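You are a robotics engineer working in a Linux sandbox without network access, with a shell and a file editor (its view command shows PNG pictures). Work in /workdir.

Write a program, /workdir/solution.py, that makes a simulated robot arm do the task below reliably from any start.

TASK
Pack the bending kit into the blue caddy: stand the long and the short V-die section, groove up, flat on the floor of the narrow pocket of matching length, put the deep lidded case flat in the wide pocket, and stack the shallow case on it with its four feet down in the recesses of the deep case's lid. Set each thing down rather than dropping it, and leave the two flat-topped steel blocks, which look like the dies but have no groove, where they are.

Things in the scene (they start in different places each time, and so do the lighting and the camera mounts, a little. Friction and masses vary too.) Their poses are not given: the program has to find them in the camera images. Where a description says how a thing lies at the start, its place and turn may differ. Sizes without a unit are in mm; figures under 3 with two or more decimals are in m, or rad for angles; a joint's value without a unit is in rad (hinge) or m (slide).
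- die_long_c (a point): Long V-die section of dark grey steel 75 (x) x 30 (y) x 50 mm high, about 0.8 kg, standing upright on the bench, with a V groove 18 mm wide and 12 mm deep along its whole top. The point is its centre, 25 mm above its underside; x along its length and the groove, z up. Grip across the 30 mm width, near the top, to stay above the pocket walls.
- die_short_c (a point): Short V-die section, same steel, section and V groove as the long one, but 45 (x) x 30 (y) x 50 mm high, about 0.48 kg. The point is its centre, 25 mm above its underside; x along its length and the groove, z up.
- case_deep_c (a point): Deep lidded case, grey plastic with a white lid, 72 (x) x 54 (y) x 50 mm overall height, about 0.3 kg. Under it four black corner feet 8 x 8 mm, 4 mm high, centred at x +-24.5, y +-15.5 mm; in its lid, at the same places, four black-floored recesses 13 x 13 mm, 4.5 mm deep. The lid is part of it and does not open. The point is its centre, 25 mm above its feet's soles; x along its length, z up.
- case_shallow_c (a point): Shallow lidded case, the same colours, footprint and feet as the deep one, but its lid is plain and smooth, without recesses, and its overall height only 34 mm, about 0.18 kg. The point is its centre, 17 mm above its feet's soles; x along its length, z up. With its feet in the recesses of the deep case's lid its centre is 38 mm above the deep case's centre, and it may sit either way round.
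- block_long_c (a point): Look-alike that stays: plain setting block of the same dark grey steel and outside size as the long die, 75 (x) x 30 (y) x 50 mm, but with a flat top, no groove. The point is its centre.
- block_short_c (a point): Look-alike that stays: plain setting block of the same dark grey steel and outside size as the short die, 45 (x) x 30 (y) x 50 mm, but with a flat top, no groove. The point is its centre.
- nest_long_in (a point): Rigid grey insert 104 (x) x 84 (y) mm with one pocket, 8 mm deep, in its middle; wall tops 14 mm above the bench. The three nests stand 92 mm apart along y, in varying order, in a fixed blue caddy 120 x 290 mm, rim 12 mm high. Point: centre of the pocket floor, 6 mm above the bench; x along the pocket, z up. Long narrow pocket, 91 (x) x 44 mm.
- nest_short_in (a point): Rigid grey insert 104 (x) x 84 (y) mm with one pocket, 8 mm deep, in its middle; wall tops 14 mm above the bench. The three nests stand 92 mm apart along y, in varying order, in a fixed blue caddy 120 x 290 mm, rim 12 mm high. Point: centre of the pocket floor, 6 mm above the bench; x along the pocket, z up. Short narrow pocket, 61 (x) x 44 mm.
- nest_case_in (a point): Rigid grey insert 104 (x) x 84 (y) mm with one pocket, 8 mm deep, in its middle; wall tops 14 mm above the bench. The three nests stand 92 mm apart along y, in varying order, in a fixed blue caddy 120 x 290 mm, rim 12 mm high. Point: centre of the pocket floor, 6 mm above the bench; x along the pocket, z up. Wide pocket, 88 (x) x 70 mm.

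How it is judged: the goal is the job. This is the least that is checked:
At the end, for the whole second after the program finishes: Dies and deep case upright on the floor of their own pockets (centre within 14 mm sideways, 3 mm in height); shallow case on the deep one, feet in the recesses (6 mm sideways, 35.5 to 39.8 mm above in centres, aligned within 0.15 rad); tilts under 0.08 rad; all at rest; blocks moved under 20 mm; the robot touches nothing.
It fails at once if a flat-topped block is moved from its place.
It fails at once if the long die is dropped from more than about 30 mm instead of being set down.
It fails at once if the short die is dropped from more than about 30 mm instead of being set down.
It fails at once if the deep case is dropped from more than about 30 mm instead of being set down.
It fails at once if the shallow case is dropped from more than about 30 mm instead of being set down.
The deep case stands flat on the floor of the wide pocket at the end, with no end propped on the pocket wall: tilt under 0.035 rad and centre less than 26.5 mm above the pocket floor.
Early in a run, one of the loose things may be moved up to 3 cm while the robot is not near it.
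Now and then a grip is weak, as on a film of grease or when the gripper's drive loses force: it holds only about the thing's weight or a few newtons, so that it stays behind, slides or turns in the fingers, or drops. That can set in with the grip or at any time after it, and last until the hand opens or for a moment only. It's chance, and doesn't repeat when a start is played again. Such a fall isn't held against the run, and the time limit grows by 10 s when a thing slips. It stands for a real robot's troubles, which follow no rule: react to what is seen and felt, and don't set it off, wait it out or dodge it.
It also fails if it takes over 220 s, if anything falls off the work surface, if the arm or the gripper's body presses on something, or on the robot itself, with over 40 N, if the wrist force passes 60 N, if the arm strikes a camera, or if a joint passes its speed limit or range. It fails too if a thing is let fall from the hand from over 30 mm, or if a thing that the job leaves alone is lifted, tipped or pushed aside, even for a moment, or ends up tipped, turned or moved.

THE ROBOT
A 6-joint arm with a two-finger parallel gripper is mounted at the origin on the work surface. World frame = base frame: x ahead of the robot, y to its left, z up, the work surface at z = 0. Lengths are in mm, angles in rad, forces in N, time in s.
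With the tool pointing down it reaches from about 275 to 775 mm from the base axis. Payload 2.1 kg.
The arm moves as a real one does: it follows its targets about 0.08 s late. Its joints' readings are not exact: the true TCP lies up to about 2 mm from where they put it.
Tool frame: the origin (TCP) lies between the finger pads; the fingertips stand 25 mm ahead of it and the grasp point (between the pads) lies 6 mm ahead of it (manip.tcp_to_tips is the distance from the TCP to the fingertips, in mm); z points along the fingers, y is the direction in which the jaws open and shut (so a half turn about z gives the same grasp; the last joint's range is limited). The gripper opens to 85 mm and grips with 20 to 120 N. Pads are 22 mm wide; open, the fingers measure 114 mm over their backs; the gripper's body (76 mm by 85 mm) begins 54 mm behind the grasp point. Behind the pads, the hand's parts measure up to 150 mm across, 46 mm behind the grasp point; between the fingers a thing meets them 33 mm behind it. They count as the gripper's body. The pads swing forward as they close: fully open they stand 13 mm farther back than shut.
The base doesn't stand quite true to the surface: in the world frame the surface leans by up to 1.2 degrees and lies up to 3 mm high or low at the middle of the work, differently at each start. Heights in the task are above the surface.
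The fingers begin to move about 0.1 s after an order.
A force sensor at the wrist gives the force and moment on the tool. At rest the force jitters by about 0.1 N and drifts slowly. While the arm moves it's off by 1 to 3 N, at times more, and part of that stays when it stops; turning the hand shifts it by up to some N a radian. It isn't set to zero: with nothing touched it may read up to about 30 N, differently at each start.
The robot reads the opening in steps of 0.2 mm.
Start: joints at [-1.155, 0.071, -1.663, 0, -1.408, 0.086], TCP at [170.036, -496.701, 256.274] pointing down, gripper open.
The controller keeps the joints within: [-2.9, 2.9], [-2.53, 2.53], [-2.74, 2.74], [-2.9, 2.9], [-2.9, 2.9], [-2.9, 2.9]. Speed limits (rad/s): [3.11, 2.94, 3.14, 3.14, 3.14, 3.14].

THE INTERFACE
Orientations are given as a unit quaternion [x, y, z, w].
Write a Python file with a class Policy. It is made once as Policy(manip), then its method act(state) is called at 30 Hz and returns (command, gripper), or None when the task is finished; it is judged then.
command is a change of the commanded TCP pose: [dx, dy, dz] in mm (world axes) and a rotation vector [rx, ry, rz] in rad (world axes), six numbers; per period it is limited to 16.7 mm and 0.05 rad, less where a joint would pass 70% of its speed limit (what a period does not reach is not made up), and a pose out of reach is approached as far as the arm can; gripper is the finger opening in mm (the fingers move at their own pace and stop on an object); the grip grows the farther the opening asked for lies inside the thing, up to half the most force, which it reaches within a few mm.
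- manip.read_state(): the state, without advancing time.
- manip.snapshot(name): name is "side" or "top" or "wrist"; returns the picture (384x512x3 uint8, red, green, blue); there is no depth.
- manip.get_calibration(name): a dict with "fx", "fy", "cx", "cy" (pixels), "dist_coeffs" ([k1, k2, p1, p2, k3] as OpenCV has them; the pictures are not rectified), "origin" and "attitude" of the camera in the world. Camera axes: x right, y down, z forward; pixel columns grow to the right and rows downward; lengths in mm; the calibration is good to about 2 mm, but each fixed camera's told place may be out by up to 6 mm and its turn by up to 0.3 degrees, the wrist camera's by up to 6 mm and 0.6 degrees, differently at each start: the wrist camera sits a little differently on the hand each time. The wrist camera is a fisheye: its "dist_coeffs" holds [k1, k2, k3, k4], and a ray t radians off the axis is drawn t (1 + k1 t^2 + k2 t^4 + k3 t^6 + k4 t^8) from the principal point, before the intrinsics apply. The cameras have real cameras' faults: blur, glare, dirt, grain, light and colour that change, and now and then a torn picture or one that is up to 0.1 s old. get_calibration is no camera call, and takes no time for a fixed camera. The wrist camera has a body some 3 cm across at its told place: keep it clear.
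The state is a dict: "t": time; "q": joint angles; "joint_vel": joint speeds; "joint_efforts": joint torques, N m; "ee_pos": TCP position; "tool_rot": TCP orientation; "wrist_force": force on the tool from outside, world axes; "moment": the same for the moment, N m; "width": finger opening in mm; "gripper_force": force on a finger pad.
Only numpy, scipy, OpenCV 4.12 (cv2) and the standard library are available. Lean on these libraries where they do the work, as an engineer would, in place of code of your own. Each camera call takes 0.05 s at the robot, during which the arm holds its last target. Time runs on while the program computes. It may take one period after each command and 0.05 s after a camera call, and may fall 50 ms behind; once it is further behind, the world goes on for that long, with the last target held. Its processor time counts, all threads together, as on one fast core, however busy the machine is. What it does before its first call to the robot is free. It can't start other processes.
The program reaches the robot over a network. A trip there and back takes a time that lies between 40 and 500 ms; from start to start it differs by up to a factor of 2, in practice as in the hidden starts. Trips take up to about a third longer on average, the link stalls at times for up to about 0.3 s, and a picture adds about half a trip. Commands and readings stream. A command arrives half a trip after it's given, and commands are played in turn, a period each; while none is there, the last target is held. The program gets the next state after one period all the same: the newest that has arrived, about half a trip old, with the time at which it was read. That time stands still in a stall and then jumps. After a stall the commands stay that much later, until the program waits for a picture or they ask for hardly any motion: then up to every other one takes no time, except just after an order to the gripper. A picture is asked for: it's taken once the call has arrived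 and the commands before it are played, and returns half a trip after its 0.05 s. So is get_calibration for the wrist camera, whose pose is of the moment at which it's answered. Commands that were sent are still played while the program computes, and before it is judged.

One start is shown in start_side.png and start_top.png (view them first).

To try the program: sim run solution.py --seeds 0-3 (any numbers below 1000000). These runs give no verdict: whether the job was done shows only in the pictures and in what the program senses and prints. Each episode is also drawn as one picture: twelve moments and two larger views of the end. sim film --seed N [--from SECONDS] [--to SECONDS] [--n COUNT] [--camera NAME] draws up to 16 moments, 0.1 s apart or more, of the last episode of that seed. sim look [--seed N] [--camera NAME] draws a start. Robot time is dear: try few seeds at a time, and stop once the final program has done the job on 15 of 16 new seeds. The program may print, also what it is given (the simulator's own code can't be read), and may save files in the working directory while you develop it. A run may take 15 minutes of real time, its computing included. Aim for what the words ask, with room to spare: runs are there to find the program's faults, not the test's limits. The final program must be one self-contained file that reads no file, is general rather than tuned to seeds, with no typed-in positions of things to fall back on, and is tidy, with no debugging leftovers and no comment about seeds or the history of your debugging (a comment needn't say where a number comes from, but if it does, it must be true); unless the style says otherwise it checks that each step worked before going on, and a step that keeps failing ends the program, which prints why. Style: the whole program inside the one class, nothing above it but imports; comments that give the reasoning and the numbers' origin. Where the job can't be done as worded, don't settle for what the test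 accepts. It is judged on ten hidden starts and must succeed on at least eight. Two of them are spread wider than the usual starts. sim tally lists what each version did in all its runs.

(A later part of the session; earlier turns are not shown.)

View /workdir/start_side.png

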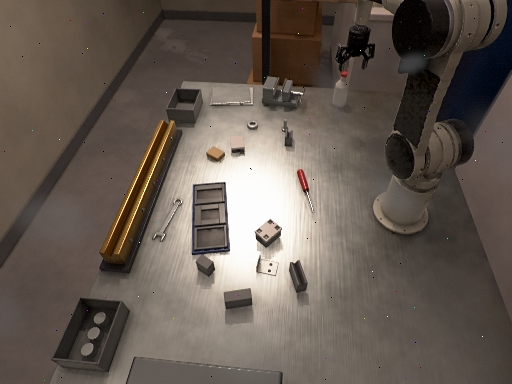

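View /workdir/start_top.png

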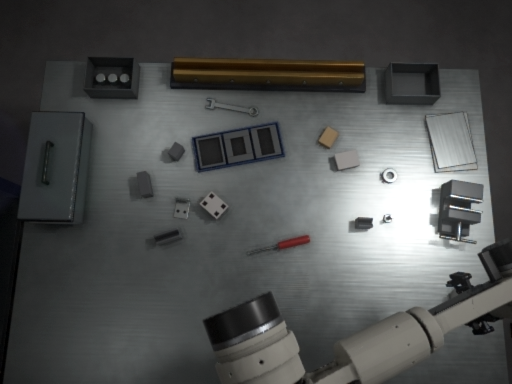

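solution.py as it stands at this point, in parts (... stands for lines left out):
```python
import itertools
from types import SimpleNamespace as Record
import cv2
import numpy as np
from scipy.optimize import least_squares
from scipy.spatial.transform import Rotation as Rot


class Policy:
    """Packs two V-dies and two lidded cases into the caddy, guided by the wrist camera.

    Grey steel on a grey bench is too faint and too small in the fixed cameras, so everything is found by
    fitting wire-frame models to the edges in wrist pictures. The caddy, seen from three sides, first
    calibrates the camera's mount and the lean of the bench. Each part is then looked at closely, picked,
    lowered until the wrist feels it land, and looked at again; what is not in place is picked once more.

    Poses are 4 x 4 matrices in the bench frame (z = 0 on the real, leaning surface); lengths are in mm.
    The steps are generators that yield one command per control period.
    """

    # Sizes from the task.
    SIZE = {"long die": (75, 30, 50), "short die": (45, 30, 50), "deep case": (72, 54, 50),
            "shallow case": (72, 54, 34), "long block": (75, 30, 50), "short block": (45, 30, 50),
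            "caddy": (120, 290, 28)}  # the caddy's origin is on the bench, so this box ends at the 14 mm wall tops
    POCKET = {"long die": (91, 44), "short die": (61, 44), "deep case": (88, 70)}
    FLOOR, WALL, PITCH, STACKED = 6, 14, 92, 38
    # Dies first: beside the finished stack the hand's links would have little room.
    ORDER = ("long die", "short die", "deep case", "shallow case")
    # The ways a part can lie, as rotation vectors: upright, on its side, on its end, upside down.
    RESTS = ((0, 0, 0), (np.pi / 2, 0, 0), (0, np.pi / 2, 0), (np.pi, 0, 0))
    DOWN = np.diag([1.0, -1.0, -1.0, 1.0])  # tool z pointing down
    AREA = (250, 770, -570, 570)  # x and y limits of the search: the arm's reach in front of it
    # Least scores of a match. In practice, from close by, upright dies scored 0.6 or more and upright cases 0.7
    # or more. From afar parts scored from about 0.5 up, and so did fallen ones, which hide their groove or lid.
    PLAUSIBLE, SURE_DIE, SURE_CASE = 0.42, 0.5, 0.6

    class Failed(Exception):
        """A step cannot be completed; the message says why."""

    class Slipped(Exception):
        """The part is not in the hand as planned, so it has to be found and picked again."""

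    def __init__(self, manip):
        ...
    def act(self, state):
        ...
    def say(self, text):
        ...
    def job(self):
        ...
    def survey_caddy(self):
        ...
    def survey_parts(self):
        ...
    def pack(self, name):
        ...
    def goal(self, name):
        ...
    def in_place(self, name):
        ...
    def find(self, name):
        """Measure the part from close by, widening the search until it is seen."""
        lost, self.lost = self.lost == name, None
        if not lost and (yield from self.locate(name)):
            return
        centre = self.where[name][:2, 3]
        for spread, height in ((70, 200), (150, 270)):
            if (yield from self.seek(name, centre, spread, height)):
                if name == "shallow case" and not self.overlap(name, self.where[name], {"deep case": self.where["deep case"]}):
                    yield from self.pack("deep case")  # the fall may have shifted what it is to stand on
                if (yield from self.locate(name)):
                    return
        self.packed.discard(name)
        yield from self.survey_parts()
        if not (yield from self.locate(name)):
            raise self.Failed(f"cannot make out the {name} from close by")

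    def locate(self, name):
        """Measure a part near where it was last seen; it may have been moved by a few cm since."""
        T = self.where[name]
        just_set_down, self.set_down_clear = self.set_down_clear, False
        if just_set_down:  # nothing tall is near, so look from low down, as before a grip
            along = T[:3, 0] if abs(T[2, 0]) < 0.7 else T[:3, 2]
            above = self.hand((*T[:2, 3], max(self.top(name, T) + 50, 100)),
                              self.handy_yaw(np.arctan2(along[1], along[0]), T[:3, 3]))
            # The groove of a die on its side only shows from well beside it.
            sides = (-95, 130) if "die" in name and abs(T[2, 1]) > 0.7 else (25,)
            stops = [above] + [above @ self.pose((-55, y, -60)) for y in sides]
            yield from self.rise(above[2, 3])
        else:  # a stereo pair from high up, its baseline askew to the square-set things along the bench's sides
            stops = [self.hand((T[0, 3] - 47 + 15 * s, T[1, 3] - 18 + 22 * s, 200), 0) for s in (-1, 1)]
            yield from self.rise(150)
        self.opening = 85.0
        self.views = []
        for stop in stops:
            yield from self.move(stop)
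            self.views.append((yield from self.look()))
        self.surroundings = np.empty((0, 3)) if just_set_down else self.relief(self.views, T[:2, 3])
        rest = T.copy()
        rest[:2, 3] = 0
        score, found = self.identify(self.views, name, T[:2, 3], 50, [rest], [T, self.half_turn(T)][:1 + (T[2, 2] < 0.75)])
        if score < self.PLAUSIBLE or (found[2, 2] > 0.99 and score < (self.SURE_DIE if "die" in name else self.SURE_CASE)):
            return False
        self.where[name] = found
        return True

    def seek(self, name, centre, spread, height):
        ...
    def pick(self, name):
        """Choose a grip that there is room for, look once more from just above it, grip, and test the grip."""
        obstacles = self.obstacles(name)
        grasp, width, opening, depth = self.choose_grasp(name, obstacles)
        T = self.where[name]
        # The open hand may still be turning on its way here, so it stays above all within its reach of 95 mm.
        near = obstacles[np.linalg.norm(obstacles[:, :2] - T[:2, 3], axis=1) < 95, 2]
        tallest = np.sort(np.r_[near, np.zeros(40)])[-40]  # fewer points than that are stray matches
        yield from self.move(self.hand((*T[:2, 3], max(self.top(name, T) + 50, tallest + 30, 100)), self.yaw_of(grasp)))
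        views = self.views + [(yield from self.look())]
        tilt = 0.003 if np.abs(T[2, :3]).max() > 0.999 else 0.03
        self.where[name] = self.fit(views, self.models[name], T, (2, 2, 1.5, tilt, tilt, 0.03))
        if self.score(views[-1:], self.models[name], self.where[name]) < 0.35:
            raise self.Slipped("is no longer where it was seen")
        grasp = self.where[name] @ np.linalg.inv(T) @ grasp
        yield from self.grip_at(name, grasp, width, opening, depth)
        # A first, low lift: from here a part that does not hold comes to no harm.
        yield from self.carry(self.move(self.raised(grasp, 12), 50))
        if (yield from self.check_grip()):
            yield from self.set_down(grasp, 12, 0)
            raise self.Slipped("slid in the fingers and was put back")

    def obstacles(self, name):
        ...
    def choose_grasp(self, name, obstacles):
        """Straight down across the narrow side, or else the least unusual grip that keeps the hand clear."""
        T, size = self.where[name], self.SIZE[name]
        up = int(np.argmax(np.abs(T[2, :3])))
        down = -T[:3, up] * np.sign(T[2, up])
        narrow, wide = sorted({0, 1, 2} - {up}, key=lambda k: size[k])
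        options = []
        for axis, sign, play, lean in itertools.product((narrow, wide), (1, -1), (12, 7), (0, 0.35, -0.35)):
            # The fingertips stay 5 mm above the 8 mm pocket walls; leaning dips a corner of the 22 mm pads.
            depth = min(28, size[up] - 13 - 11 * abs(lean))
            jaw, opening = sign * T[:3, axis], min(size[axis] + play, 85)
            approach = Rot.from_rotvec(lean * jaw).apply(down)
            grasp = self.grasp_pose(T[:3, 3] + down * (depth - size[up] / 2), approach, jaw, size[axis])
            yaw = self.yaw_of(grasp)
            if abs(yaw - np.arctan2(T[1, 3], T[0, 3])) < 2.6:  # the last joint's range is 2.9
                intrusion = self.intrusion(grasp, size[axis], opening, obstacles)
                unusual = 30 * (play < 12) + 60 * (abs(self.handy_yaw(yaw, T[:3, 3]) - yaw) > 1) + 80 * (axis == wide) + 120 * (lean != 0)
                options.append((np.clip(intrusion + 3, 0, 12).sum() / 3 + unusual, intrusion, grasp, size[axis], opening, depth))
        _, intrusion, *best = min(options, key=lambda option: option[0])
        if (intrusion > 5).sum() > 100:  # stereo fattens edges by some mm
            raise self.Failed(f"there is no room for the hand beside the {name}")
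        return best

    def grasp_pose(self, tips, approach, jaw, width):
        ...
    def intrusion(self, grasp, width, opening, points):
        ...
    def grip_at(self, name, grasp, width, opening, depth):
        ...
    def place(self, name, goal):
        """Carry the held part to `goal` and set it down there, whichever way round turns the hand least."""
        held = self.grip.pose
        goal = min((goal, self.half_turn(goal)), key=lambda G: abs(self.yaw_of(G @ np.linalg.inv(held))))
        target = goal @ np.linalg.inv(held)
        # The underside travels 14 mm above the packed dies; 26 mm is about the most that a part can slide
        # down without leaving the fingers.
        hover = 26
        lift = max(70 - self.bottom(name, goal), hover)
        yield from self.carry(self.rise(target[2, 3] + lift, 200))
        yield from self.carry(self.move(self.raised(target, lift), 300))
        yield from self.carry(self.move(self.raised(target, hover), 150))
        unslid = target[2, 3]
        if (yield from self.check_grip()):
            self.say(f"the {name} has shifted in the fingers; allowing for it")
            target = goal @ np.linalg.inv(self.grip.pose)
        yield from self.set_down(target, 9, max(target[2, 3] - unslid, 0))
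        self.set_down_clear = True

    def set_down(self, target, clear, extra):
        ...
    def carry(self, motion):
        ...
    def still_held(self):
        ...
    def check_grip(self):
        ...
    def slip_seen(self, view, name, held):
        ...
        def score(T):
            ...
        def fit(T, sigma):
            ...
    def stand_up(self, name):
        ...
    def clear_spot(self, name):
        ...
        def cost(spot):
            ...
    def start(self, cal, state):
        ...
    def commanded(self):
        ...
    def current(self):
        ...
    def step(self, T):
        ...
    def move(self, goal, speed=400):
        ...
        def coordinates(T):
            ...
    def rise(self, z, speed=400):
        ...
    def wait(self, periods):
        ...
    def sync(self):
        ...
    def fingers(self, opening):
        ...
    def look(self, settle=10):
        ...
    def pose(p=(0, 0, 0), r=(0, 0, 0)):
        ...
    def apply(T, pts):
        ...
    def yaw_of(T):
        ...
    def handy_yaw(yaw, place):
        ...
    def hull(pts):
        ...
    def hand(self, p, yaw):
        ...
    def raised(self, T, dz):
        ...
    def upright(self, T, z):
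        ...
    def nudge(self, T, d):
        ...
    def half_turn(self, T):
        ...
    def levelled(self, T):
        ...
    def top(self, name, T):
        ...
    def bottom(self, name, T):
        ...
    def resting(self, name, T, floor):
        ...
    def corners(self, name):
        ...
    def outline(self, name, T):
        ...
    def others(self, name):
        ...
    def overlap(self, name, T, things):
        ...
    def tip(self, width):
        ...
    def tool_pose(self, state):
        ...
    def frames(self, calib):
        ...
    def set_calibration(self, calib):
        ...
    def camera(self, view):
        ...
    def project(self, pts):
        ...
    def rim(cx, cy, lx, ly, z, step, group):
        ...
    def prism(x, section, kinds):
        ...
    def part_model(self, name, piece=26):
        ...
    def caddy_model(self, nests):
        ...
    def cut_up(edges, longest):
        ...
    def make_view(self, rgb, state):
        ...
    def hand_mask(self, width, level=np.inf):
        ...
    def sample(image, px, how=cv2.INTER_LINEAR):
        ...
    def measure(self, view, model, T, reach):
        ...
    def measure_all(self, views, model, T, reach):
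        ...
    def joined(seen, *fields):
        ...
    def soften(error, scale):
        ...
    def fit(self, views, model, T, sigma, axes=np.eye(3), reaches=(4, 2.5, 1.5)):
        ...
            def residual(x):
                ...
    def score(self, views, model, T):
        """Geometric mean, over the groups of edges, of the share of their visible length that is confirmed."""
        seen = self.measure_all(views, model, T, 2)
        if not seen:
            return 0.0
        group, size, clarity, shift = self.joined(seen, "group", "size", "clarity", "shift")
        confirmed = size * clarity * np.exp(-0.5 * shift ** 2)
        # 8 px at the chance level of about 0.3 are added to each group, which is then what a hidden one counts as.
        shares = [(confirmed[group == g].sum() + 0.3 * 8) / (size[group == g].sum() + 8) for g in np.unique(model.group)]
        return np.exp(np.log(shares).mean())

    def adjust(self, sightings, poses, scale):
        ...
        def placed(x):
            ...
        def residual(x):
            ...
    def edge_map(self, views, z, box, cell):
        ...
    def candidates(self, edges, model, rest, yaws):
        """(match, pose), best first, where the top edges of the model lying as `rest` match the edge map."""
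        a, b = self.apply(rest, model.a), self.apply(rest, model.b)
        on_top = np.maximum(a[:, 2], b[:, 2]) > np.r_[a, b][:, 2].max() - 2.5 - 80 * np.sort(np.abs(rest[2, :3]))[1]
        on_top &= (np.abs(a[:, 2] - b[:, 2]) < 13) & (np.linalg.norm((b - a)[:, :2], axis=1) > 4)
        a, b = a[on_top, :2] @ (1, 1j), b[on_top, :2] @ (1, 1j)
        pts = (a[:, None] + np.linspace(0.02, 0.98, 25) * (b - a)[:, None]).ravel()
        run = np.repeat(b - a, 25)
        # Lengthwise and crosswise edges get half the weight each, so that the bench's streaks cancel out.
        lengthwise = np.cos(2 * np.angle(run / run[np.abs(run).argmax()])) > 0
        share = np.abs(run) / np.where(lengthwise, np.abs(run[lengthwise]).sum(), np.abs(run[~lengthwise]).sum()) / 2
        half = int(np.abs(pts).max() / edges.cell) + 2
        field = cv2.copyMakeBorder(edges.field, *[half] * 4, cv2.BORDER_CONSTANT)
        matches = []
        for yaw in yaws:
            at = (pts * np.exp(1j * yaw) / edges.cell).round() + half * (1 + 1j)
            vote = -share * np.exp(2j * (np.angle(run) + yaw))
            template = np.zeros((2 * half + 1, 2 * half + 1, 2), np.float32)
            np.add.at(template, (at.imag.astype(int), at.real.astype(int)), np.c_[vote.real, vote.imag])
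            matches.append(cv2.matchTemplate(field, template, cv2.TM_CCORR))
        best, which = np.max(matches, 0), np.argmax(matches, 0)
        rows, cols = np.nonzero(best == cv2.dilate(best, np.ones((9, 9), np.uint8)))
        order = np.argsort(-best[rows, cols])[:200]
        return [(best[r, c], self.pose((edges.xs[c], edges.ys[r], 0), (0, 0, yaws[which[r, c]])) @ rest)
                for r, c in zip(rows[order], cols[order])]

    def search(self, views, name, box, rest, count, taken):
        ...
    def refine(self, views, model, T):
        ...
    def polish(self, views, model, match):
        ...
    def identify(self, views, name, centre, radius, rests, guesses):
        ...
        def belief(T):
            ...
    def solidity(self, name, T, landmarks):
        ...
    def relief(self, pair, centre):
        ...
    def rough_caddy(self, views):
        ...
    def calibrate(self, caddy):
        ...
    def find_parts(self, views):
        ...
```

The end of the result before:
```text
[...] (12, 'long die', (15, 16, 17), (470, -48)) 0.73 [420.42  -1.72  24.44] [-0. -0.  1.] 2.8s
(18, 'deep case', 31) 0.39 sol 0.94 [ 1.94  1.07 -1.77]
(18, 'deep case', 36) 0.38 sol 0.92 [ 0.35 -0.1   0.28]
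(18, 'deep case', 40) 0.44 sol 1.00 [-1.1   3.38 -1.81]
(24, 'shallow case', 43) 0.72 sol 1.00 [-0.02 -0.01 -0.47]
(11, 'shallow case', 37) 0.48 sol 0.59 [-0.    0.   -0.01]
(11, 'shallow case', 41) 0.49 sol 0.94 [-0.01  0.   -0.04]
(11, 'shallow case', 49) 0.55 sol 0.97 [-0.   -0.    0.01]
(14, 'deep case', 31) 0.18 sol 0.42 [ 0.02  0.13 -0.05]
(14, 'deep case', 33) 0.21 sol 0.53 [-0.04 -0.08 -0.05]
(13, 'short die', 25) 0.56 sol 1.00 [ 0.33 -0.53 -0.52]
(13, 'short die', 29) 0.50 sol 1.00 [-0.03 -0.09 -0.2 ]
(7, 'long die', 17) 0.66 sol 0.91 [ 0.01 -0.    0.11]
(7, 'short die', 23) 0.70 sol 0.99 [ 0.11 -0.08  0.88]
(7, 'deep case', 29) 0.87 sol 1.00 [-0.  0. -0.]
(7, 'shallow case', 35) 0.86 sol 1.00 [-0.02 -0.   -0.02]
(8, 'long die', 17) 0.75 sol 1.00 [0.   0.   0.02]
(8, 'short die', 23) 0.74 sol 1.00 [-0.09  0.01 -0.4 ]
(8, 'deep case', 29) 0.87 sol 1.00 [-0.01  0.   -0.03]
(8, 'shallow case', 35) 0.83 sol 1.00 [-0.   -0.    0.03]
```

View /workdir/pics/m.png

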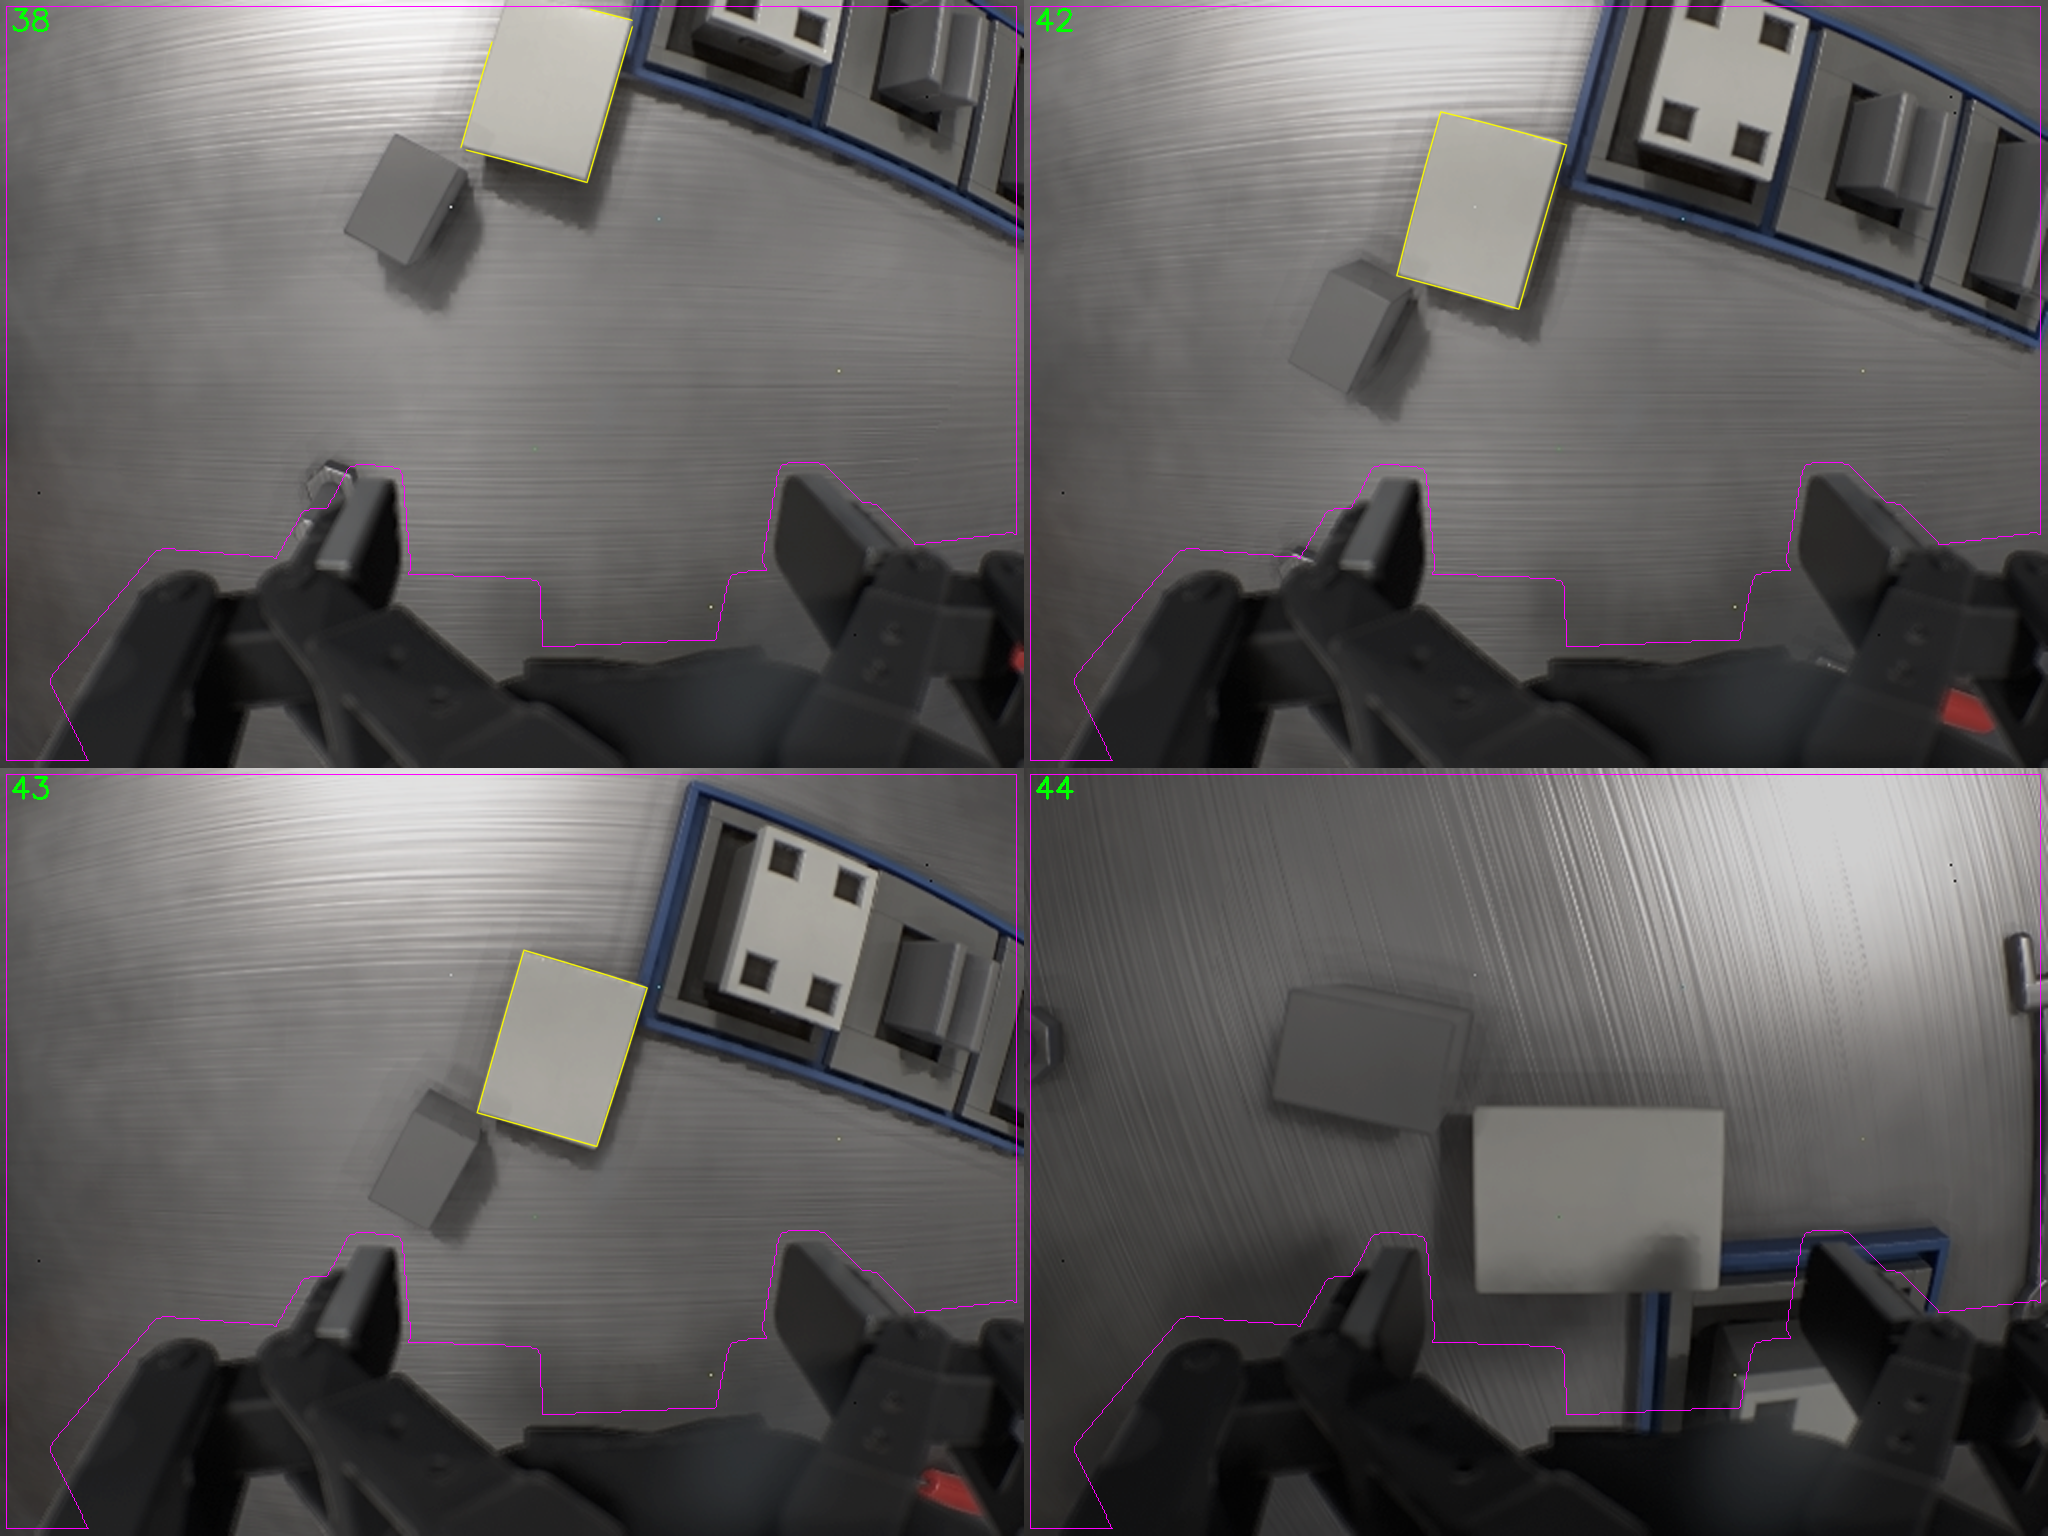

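```bash
cd /workdir; python3 - <<'E'
s=open('solution.py').read()
s=s.replace('''    # or more. From afar parts scored from about 0.5 up, and so did fallen ones, which hide their groove or lid.
    PLAUSIBLE, SURE_DIE, SURE_CASE = 0.42, 0.5, 0.6
''','''    # or more. From afar parts scored from about 0.5 up; fallen ones hide their groove or lid and went down to 0.38.
    CHANCE, FALLEN, PLAUSIBLE, SURE_DIE, SURE_CASE = 0.3, 0.35, 0.42, 0.5, 0.6
''')
s=s.replace('''        score, found = self.identify(self.views, name, T[:2, 3], 50, [rest], [T, self.half_turn(T)][:1 + (T[2, 2] < 0.75)])
        if score < self.PLAUSIBLE or (found[2, 2] > 0.99 and score < (self.SURE_DIE if "die" in name else self.SURE_CASE)):
            return False
''','''        fallen = T[2, 2] < 0.75
        score, found = self.identify(self.views, name, T[:2, 3], 50, [rest], [T, self.half_turn(T)] if fallen else [T])
        if score < (self.FALLEN if fallen else self.SURE_DIE if "die" in name else self.SURE_CASE):
            return False
''')
s=s.replace("self.where[name]) < 0.35:","self.where[name]) < self.CHANCE:")
s=s.replace('''        if (yield from self.check_grip()):
            yield from self.set_down(grasp, 12, 0)
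            raise self.Slipped("slid in the fingers and was put back")''','''        if (yield from self.check_grip()) or self.state["gripper_force"] < 20:  # a sound grip reads about 60 N
            yield from self.set_down(grasp, 12, 0)
            raise self.Slipped("was not held firmly and was put back")''')
s=s.replace('''        # 8 px at the chance level of about 0.3 are added to each group, which is then what a hidden one counts as.
        shares = [(confirmed[group == g].sum() + 0.3 * 8) / (size[group == g].sum() + 8) for g in np.unique(model.group)]
''','''        # 8 px at the chance level are added to each group, so that is what a hidden group counts as.
        shares = [(confirmed[group == g].sum() + self.CHANCE * 8) / (size[group == g].sum() + 8)
                  for g in np.unique(model.group)]
''')
s=s.replace('''        on_top = np.maximum(a[:, 2], b[:, 2]) > np.r_[a, b][:, 2].max() - 2.5 - 80 * np.sort(np.abs(rest[2, :3]))[1]
''','''        lean = np.sort(np.abs(rest[2, :3]))[1]  # a leaning top face spans that share of up to 80 mm in height
        on_top = np.maximum(a[:, 2], b[:, 2]) > np.r_[a, b][:, 2].max() - 2.5 - 80 * lean
''')
s=s.replace('''                unusual = 30 * (play < 12) + 60 * (abs(self.handy_yaw(yaw, T[:3, 3]) - yaw) > 1) + 80 * (axis == wide) + 120 * (lean != 0)
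                options.append((np.clip(intrusion + 3, 0, 12).sum() / 3 + unusual, intrusion, grasp, size[axis], opening, depth))
''','''                turned = abs(self.handy_yaw(yaw, T[:3, 3]) - yaw) > 1
                unusual = 30 * (play < 12) + 60 * turned + 80 * (axis == wide) + 120 * (lean != 0)
                cost = np.clip(intrusion + 3, 0, 12).sum() / 3 + unusual  # points count from 3 mm outside the hand
                options.append((cost, intrusion, grasp, size[axis], opening, depth))
''')
s=s.replace('''                if name == "shallow case" and not self.overlap(name, self.where[name], {"deep case": self.where["deep case"]}):
''','''                base = {"deep case": self.where["deep case"]}
                if name == "shallow case" and not self.overlap(name, self.where[name], base):
''')
s=s.replace("Each part is then looked at closely, picked,\n    lowered until the wrist feels it land, and looked at again; what is not in place is picked once more.","Each part is then looked at closely, gripped\n    where stereo shows room for the hand, lowered until the wrist feels it land, and looked at again; what is\n    not in place is picked once more, and what has fallen over is stood up first.")
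open('solution.py','w').write(s)
E
awk 'length>125{print FILENAME": "FNR": "length}' solution.py; wc -l solution.py; sed -n 1,420p solution.py
```

```text
solution.py: 473: 130
1078 solution.py
import itertools
from types import SimpleNamespace as Record

import cv2
import numpy as np
from scipy.optimize import least_squares
from scipy.spatial.transform import Rotation as Rot


class Policy:
    """Packs two V-dies and two lidded cases into the caddy, guided by the wrist camera.

    Grey steel on a grey bench is too faint and too small in the fixed cameras, so everything is found by
    fitting wire-frame models to the edges in wrist pictures. The caddy, seen from three sides, first
    calibrates the camera's mount and the lean of the bench. Each part is then looked at closely, gripped
    where stereo shows room for the hand, lowered until the wrist feels it land, and looked at again; what is
    not in place is picked once more, and what has fallen over is stood up first.

    Poses are 4 x 4 matrices in the bench frame (z = 0 on the real, leaning surface); lengths are in mm.
    The steps are generators that yield one command per control period.
    """

    # Sizes from the task.
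    SIZE = {"long die": (75, 30, 50), "short die": (45, 30, 50), "deep case": (72, 54, 50),
            "shallow case": (72, 54, 34), "long block": (75, 30, 50), "short block": (45, 30, 50),
            "caddy": (120, 290, 28)}  # the caddy's origin is on the bench, so this box ends at the 14 mm wall tops
    POCKET = {"long die": (91, 44), "short die": (61, 44), "deep case": (88, 70)}
    FLOOR, WALL, PITCH, STACKED = 6, 14, 92, 38

    # Dies first: beside the finished stack the hand's links would have little room.
    ORDER = ("long die", "short die", "deep case", "shallow case")
    # The ways a part can lie, as rotation vectors: upright, on its side, on its end, upside down.
    RESTS = ((0, 0, 0), (np.pi / 2, 0, 0), (0, np.pi / 2, 0), (np.pi, 0, 0))
    DOWN = np.diag([1.0, -1.0, -1.0, 1.0])  # tool z pointing down
    AREA = (250, 770, -570, 570)  # x and y limits of the search: the arm's reach in front of it
    # Least scores of a match. In practice, from close by, upright dies scored 0.6 or more and upright cases 0.7
    # or more. From afar parts scored from about 0.5 up; fallen ones hide their groove or lid and went down to 0.38.
    CHANCE, FALLEN, PLAUSIBLE, SURE_DIE, SURE_CASE = 0.3, 0.35, 0.42, 0.5, 0.6

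    class Failed(Exception):
        """A step cannot be completed; the message says why."""

    class Slipped(Exception):
        """The part is not in the hand as planned, so it has to be found and picked again."""

    def __init__(self, manip):
        cv2.setNumThreads(1)
        self.manip = manip
        self.models = {name: self.part_model(name) for name in self.SIZE if name != "caddy"}
        self.where = {}  # last known pose of each thing
        self.packed = set()
        self.lost = None  # the part, if any, that is not where it was last seen
        self.set_down_clear = False  # whether the hand has just let go at the caddy or at the clear spot
        self.opening = 85.0
        self.steps = self.job()

    def act(self, state):
        self.state = state
        try:
            command = next(self.steps, None)
        except self.Failed as reason:
            self.say(f"stopped: {reason}")
            return None
        return None if command is None else (command, self.opening)

    def say(self, text):
        print(f"{self.state['t']:5.1f} s  {text}")

    # ------------------------------------------------------------------ the job

    def job(self):
        self.start(self.manip.get_calibration("wrist"), self.manip.read_state())
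        yield from self.survey_caddy()
        yield from self.survey_parts()
        for name in self.ORDER:
            yield from self.pack(name)
        # A part that fell on the way may have knocked a die that was already packed.
        yield from self.move(self.hand(self.where["caddy"][:3, 3] + (-20, 0, 190), 0))
        view = yield from self.look()
        for name in self.ORDER[:2]:
            T = self.fit([view], self.models[name], self.where[name], (1, 1, 1, 0, 0, 0.02))
            if self.score([view], self.models[name], T) < self.PLAUSIBLE:
                yield from self.pack(name)
        self.say("the kit is packed")

    def survey_caddy(self):
        """Find the caddy from high up, then calibrate on it."""
        overviews = []
        for x, y in ((480, 0), (420, 120), (560, -120)):
            yield from self.move(self.hand((x, y, 330), 0))
            overviews.append((yield from self.look(6)))
            caddy = self.rough_caddy(overviews)
            # Opposite turns of the hand show the camera's sideways offset, two heights show its tilt.
            self.close_ups = []
            for dx, z, yaw in ((0, 190, np.pi / 2), (-30, 110, 0), (0, 190, -np.pi / 2)):
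                yield from self.move(self.hand(caddy[:3, 3] + (dx, 0, z), yaw))
                self.close_ups.append((yield from self.look()))
            if self.calibrate(caddy):
                return
        raise self.Failed("cannot find the caddy")

    def survey_parts(self):
        """Sweep the bench in two rows of overlapping pictures; if a part is missed, sweep wider."""
        for rows, columns in (((360, 560), (-330, -110, 110, 330)), ((330, 600), (-400, -200, 0, 200, 400))):
            views = []
            yield from self.rise(200)
            self.opening = 85.0
            for x, ys in zip(rows, (columns, columns[::-1])):
                for y in ys:
                    yield from self.move(self.hand((x, y, 270), 0))
                    views.append((yield from self.look(6)))
            self.sweep = views
            self.find_parts(views)
            missing = [name for name in self.ORDER if name not in self.where]
            if not missing:
                return
        raise self.Failed(f"cannot find the {missing[0]}")

    def pack(self, name):
        """Look at the part and take the next step with it, until it is seen to be in place."""
        for step in range(8):
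            yield from self.find(name)
            if self.in_place(name):
                self.packed.add(name)
                self.say(f"the {name} is in place")
                return
            if step == 7:
                break
            try:
                if self.where[name][2, 2] > 0.75:
                    yield from self.pick(name)
                    yield from self.place(name, self.goal(name))
                else:
                    yield from self.stand_up(name)
            except self.Slipped as event:
                self.say(f"the {name} {event}")
        raise self.Failed(f"the {name} is still not in place after seven tries")

    def goal(self, name):
        if name == "shallow case":
            deep = self.where["deep case"]
            return self.upright(deep, deep[2, 3] + self.STACKED)
        row = self.nests.index(name) - 1
        return self.where["caddy"] @ self.pose((0, self.PITCH * row, self.FLOOR + self.SIZE[name][2] / 2))

    def in_place(self, name):
        off = np.linalg.inv(self.goal(name)) @ self.where[name]
        if name == "shallow case":  # the feet's centres have 2.5 mm of play; 1 mm is added for measuring error
            corner = np.array([24.5, 15.5])
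            room = corner + 3.5
        else:
            corner = np.array(self.SIZE[name][:2]) / 2
            room = np.array(self.POCKET[name]) / 2 + 1
        inside = (np.abs(off[:2, 3]) + np.abs(off[:2, :2]) @ corner < room).all()
        # On the lid or on a wall a part stands 4 mm or more too high, or leans by 0.06 rad or more.
        return inside and -6 < off[2, 3] < 2.2 and off[2, 2] > np.cos(0.04)

    # ------------------------------------------------------------------ finding a part again

    def find(self, name):
        """Measure the part from close by, widening the search until it is seen."""
        lost, self.lost = self.lost == name, None
        if not lost and (yield from self.locate(name)):
            return
        centre = self.where[name][:2, 3]
        for spread, height in ((70, 200), (150, 270)):
            if (yield from self.seek(name, centre, spread, height)):
                base = {"deep case": self.where["deep case"]}
                if name == "shallow case" and not self.overlap(name, self.where[name], base):
                    yield from self.pack("deep case")  # the fall may have shifted what it is to stand on
                if (yield from self.locate(name)):
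                    return
        self.packed.discard(name)
        yield from self.survey_parts()
        if not (yield from self.locate(name)):
            raise self.Failed(f"cannot make out the {name} from close by")

    def locate(self, name):
        """Measure a part near where it was last seen; it may have been moved by a few cm since."""
        T = self.where[name]
        just_set_down, self.set_down_clear = self.set_down_clear, False
        if just_set_down:  # nothing tall is near, so look from low down, as before a grip
            along = T[:3, 0] if abs(T[2, 0]) < 0.7 else T[:3, 2]
            above = self.hand((*T[:2, 3], max(self.top(name, T) + 50, 100)),
                              self.handy_yaw(np.arctan2(along[1], along[0]), T[:3, 3]))
            # The groove of a die on its side only shows from well beside it.
            sides = (-95, 130) if "die" in name and abs(T[2, 1]) > 0.7 else (25,)
            stops = [above] + [above @ self.pose((-55, y, -60)) for y in sides]
            yield from self.rise(above[2, 3])
        else:  # a stereo pair from high up, its baseline askew to the square-set things along the bench's sides
            stops = [self.hand((T[0, 3] - 47 + 15 * s, T[1, 3] - 18 + 22 * s, 200), 0) for s in (-1, 1)]
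            yield from self.rise(150)
        self.opening = 85.0
        self.views = []
        for stop in stops:
            yield from self.move(stop)
            self.views.append((yield from self.look()))
        self.surroundings = np.empty((0, 3)) if just_set_down else self.relief(self.views, T[:2, 3])
        rest = T.copy()
        rest[:2, 3] = 0
        fallen = T[2, 2] < 0.75
        score, found = self.identify(self.views, name, T[:2, 3], 50, [rest], [T, self.half_turn(T)] if fallen else [T])
        if score < (self.FALLEN if fallen else self.SURE_DIE if "die" in name else self.SURE_CASE):
            return False
        self.where[name] = found
        return True

    def seek(self, name, centre, spread, height):
        """Look around `centre` for the part, lying any way up, on the bench or on the caddy."""
        yield from self.rise(150)
        self.opening = 85.0
        views = []
        for dx, dy in ((0.2, -1), (-1.2, 0), (0.2, 1)):
            spot = centre + spread * np.array([dx, dy]) - (20, 0)
            spot *= np.clip(np.linalg.norm(spot), 320, 720) / np.linalg.norm(spot)
            yield from self.move(self.hand((*spot, height), 0))
            views.append((yield from self.look()))
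        floors = [0]
        if cv2.pointPolygonTest(self.outline("caddy", self.where["caddy"]), tuple(centre), True) > -spread:
            floors += [self.FLOOR, self.WALL] + [self.FLOOR + 48] * (name == "shallow case")
        rests = [self.resting(name, self.pose(r=turn), floor) for turn in self.RESTS for floor in floors]
        score, found = self.identify(views, name, centre, spread + 30, rests, [])
        if score < self.PLAUSIBLE:
            return False
        self.where[name] = found
        return True

    # ------------------------------------------------------------------ handling

    def pick(self, name):
        """Choose a grip that there is room for, look once more from just above it, grip, and test the grip."""
        obstacles = self.obstacles(name)
        grasp, width, opening, depth = self.choose_grasp(name, obstacles)
        T = self.where[name]
        # The open hand may still be turning on its way here, so it stays above all within its reach of 95 mm.
        near = obstacles[np.linalg.norm(obstacles[:, :2] - T[:2, 3], axis=1) < 95, 2]
        tallest = np.sort(np.r_[near, np.zeros(40)])[-40]  # fewer points than that are stray matches
        yield from self.move(self.hand((*T[:2, 3], max(self.top(name, T) + 50, tallest + 30, 100)), self.yaw_of(grasp)))
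        views = self.views + [(yield from self.look())]
        tilt = 0.003 if np.abs(T[2, :3]).max() > 0.999 else 0.03
        self.where[name] = self.fit(views, self.models[name], T, (2, 2, 1.5, tilt, tilt, 0.03))
        if self.score(views[-1:], self.models[name], self.where[name]) < self.CHANCE:
            raise self.Slipped("is no longer where it was seen")
        grasp = self.where[name] @ np.linalg.inv(T) @ grasp
        yield from self.grip_at(name, grasp, width, opening, depth)
        # A first, low lift: from here a part that does not hold comes to no harm.
        yield from self.carry(self.move(self.raised(grasp, 12), 50))
        if (yield from self.check_grip()) or self.state["gripper_force"] < 20:  # a sound grip reads about 60 N
            yield from self.set_down(grasp, 12, 0)
            raise self.Slipped("was not held firmly and was put back")

    def obstacles(self, name):
        """Points on what stands around a part: those seen by stereo, and the tops of the other parts and blocks."""
        local = self.apply(np.linalg.inv(self.levelled(self.where[name])), self.surroundings)
        reach = np.where(np.abs(self.where[name][2, :3]) > 0.7, np.inf, np.array(self.SIZE[name]) / 2 + 7)
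        points = [self.surroundings[(np.abs(local) > reach).any(1) & (self.surroundings[:, 2] > 12)]]
        for other, T in self.others(name).items():
            if other != "caddy":  # five points a mm, about as many as stereo gives along a clear edge
                rim = self.outline(other, T)[:, 0]
                for a, b in zip(rim, np.roll(rim, 1, 0)):
                    line = np.linspace(a, b, int(5 * np.linalg.norm(b - a)) + 1)
                    points.append(np.c_[line, np.full(len(line), self.top(other, T))])
        return np.concatenate(points)

    def choose_grasp(self, name, obstacles):
        """Straight down across the narrow side, or else the least unusual grip that keeps the hand clear."""
        T, size = self.where[name], self.SIZE[name]
        up = int(np.argmax(np.abs(T[2, :3])))
        down = -T[:3, up] * np.sign(T[2, up])
        narrow, wide = sorted({0, 1, 2} - {up}, key=lambda k: size[k])
        options = []
        for axis, sign, play, lean in itertools.product((narrow, wide), (1, -1), (12, 7), (0, 0.35, -0.35)):
            # The fingertips stay 5 mm above the 8 mm pocket walls; leaning dips a corner of the 22 mm pads.
            depth = min(28, size[up] - 13 - 11 * abs(lean))
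            jaw, opening = sign * T[:3, axis], min(size[axis] + play, 85)
            approach = Rot.from_rotvec(lean * jaw).apply(down)
            grasp = self.grasp_pose(T[:3, 3] + down * (depth - size[up] / 2), approach, jaw, size[axis])
            yaw = self.yaw_of(grasp)
            if abs(yaw - np.arctan2(T[1, 3], T[0, 3])) < 2.6:  # the last joint's range is 2.9
                intrusion = self.intrusion(grasp, size[axis], opening, obstacles)
                turned = abs(self.handy_yaw(yaw, T[:3, 3]) - yaw) > 1
                unusual = 30 * (play < 12) + 60 * turned + 80 * (axis == wide) + 120 * (lean != 0)
                cost = np.clip(intrusion + 3, 0, 12).sum() / 3 + unusual  # points count from 3 mm outside the hand
                options.append((cost, intrusion, grasp, size[axis], opening, depth))
        _, intrusion, *best = min(options, key=lambda option: option[0])
        if (intrusion > 5).sum() > 100:  # stereo fattens edges by some mm
            raise self.Failed(f"there is no room for the hand beside the {name}")
        return best

    def grasp_pose(self, tips, approach, jaw, width):
        """The tool pose that has the fingertips at `tips` when they are `width` apart."""
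        T = self.pose(tips - approach * self.tip(width))
        T[:3, :3] = np.c_[np.cross(jaw, approach), jaw, approach]
        return T

    def intrusion(self, grasp, width, opening, points):
        """How deep each point lies in the space the hand sweeps on its way in (negative: how far outside)."""
        x, y, z = self.apply(np.linalg.inv(grasp), points).T
        tip, camera = self.tip(width), self.mount[:3, 3]
        # (centre x, centre y, half size x, half size y, front z), from the task's figures for the hand: fingers,
        # their upper joints, the links, the body and the camera.
        boxes = [(0, 0, 11, opening / 2 + 14.5, tip), (0, 0, 14, opening / 2 + 24, tip - 32), (0, 0, 20, 75, -40),
                 (0, 0, 38, 43, -48), (camera[0], camera[1], 20, 20, camera[2] + 20)]
        return np.max([np.min([hx - np.abs(x - cx), hy - np.abs(y - cy), z0 - z], 0) for cx, cy, hx, hy, z0 in boxes], 0)

    def grip_at(self, name, grasp, width, opening, depth):
        yield from self.fingers(opening)
        yield from self.move(grasp @ self.pose((0, 0, -max(depth + 12, self.commanded()[2, 3] - grasp[2, 3]))))
        yield from self.move(grasp, 120)
        yield from self.wait(6)
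        yield from self.fingers(width - 10)  # far enough inside the part for the full 60 N
        pose = np.linalg.inv(self.current()) @ self.where[name]
        self.grip = Record(name=name, pose=pose, width=self.state["width"], opening=opening, last=self.where[name])
        if abs(self.grip.width - width) > 7:  # across its body or its feet a case is up to 5 mm narrower
            yield from self.fingers(opening)
            yield from self.move(grasp @ self.pose((0, 0, -depth - 12)), 120)
            self.lost = name
            raise self.Slipped("was not gripped")

    def place(self, name, goal):
        """Carry the held part to `goal` and set it down there, whichever way round turns the hand least."""
        held = self.grip.pose
        goal = min((goal, self.half_turn(goal)), key=lambda G: abs(self.yaw_of(G @ np.linalg.inv(held))))
        target = goal @ np.linalg.inv(held)
        # The underside travels 14 mm above the packed dies; 26 mm is about the most that a part can slide
        # down without leaving the fingers.
        hover = 26
        lift = max(70 - self.bottom(name, goal), hover)
        yield from self.carry(self.rise(target[2, 3] + lift, 200))
        yield from self.carry(self.move(self.raised(target, lift), 300))
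        yield from self.carry(self.move(self.raised(target, hover), 150))
        unslid = target[2, 3]
        if (yield from self.check_grip()):
            self.say(f"the {name} has shifted in the fingers; allowing for it")
            target = goal @ np.linalg.inv(self.grip.pose)
        yield from self.set_down(target, 9, max(target[2, 3] - unslid, 0))
        self.set_down_clear = True

    def set_down(self, target, clear, extra):
        """Go to `clear` mm above `target`, creep down until the part lands, and let go.

        The arm gives about 14 N per mm (measured) and the readings are late, so the command may only lead the
        last height heard of by 2.4 mm, and by 1.2 mm where the landing is due. `extra` is how much farther
        to go in case the part is pushed back up in the fingers. Needs a fresh reading of the arm at rest.
        """
        free = self.state["wrist_force"][2]
        sag = self.commanded()[2, 3] - self.current()[2, 3]
        yield from self.carry(self.move(self.raised(target, clear), 60))
        z, lowest, landed = clear, -5 - extra, False
        while not landed and z > lowest:
            heard = self.current()[2, 3] + sag - target[2, 3]
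            z -= np.clip(z - heard + np.clip(z, 1.2, 2.4), 0.015, 0.35)
            yield from self.carry(self.step(self.raised(target, z)))
            if self.state["wrist_force"][2] - free > 5 or z <= lowest:
                yield from self.wait(3)  # the sensor is off by up to 3 N in motion: confirm at rest
                self.sync()
                landed = self.state["wrist_force"][2] - free > 4
        # Without a landing the grip is too weak to push; the look that follows shows where the part is.
        self.still_held()
        T = self.current() @ self.grip.pose
        self.where[self.grip.name] = T if landed else target @ self.grip.pose
        yield from self.move(self.raised(target, max(z, self.current()[2, 3] - target[2, 3] - 0.6)), 10)  # unload
        yield from self.fingers(self.grip.opening)

    def carry(self, motion):
        for command in motion:
            yield command
            self.still_held()

    def still_held(self):
        """The fingers close further once the part has left them."""
        grip, change = self.grip, self.state["width"] - self.grip.width
        if abs(change) < 1 and self.state["gripper_force"] > 0.5:
            grip.last = self.current() @ grip.pose
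        if change < -5.5:
            self.where[grip.name] = self.resting(grip.name, self.levelled(grip.last), 0)
            self.lost = grip.name
            raise self.Slipped("fell from the fingers")

    def check_grip(self):
        """Look at the held part; True if it has moved in the fingers (its new pose is then kept)."""
        view = yield from self.look()
        self.still_held()
        moved = self.slip_seen(view, self.grip.name, self.grip.pose)
        if moved is not None:
            self.grip.pose = moved
        return moved is not None

    def slip_seen(self, view, name, held):
        """The part's new pose in the hand, or None if the picture shows no clear change.

        This close the picture is blurred and half hidden, and less exact than the pose measured before the
        grip; that pose is kept unless a slide or a turn between the pads explains the edges clearly better.
        """
        model, tool = self.part_model(name, 13), np.linalg.inv(self.bench) @ view.tool
        view.free = self.hand_mask(view.width, self.bottom(name, held))

        def score(T):
            return self.score([view], model, T)

        def fit(T, sigma):
            return self.fit([view], model, T, sigma, tool[:3, :3])

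        unchanged = score(fit(tool @ held, (0.5, 0.7, 0, 0.005, 0, 0.01)))
        tries = [tool @ self.pose((0, 0, 10 + slide), (0, turn, 0)) @ self.pose((0, 0, -10)) @ held
                 for slide in (0, 4, 8, 13, 19) for turn in (0, -0.15, 0.15, -0.3, 0.3, -0.5, 0.5)]
        best = max((fit(T, (2, 0.7, 3, 0.005, 0.06, 0.01)) for T in sorted(tries, key=score)[-4:]), key=score)
        now = np.linalg.inv(tool) @ best
        slide, turn = now[2, 3] - held[2, 3], Rot.from_matrix(now[:3, :3] @ held[:3, :3].T).magnitude()
        return now if (slide > 3.5 or turn > 0.18) and slide > -3 and score(best) > unchanged + 0.1 else None

    def stand_up(self, name):
        """One step toward righting a fallen part: lay it on a clear spot or, once there, turn it by a quarter.

        The quarter turn swings the hand from 45 degrees on one side to 45 on the other. With the jaws
        opening along the line from the base, that keeps the wrist clear of its singular pose and its limits.
        """
        T, size = self.where[name], np.array(self.SIZE[name])
        up = int(np.argmax(np.abs(T[2, :3])))
        pivot = 0 if up == 1 else 1
```

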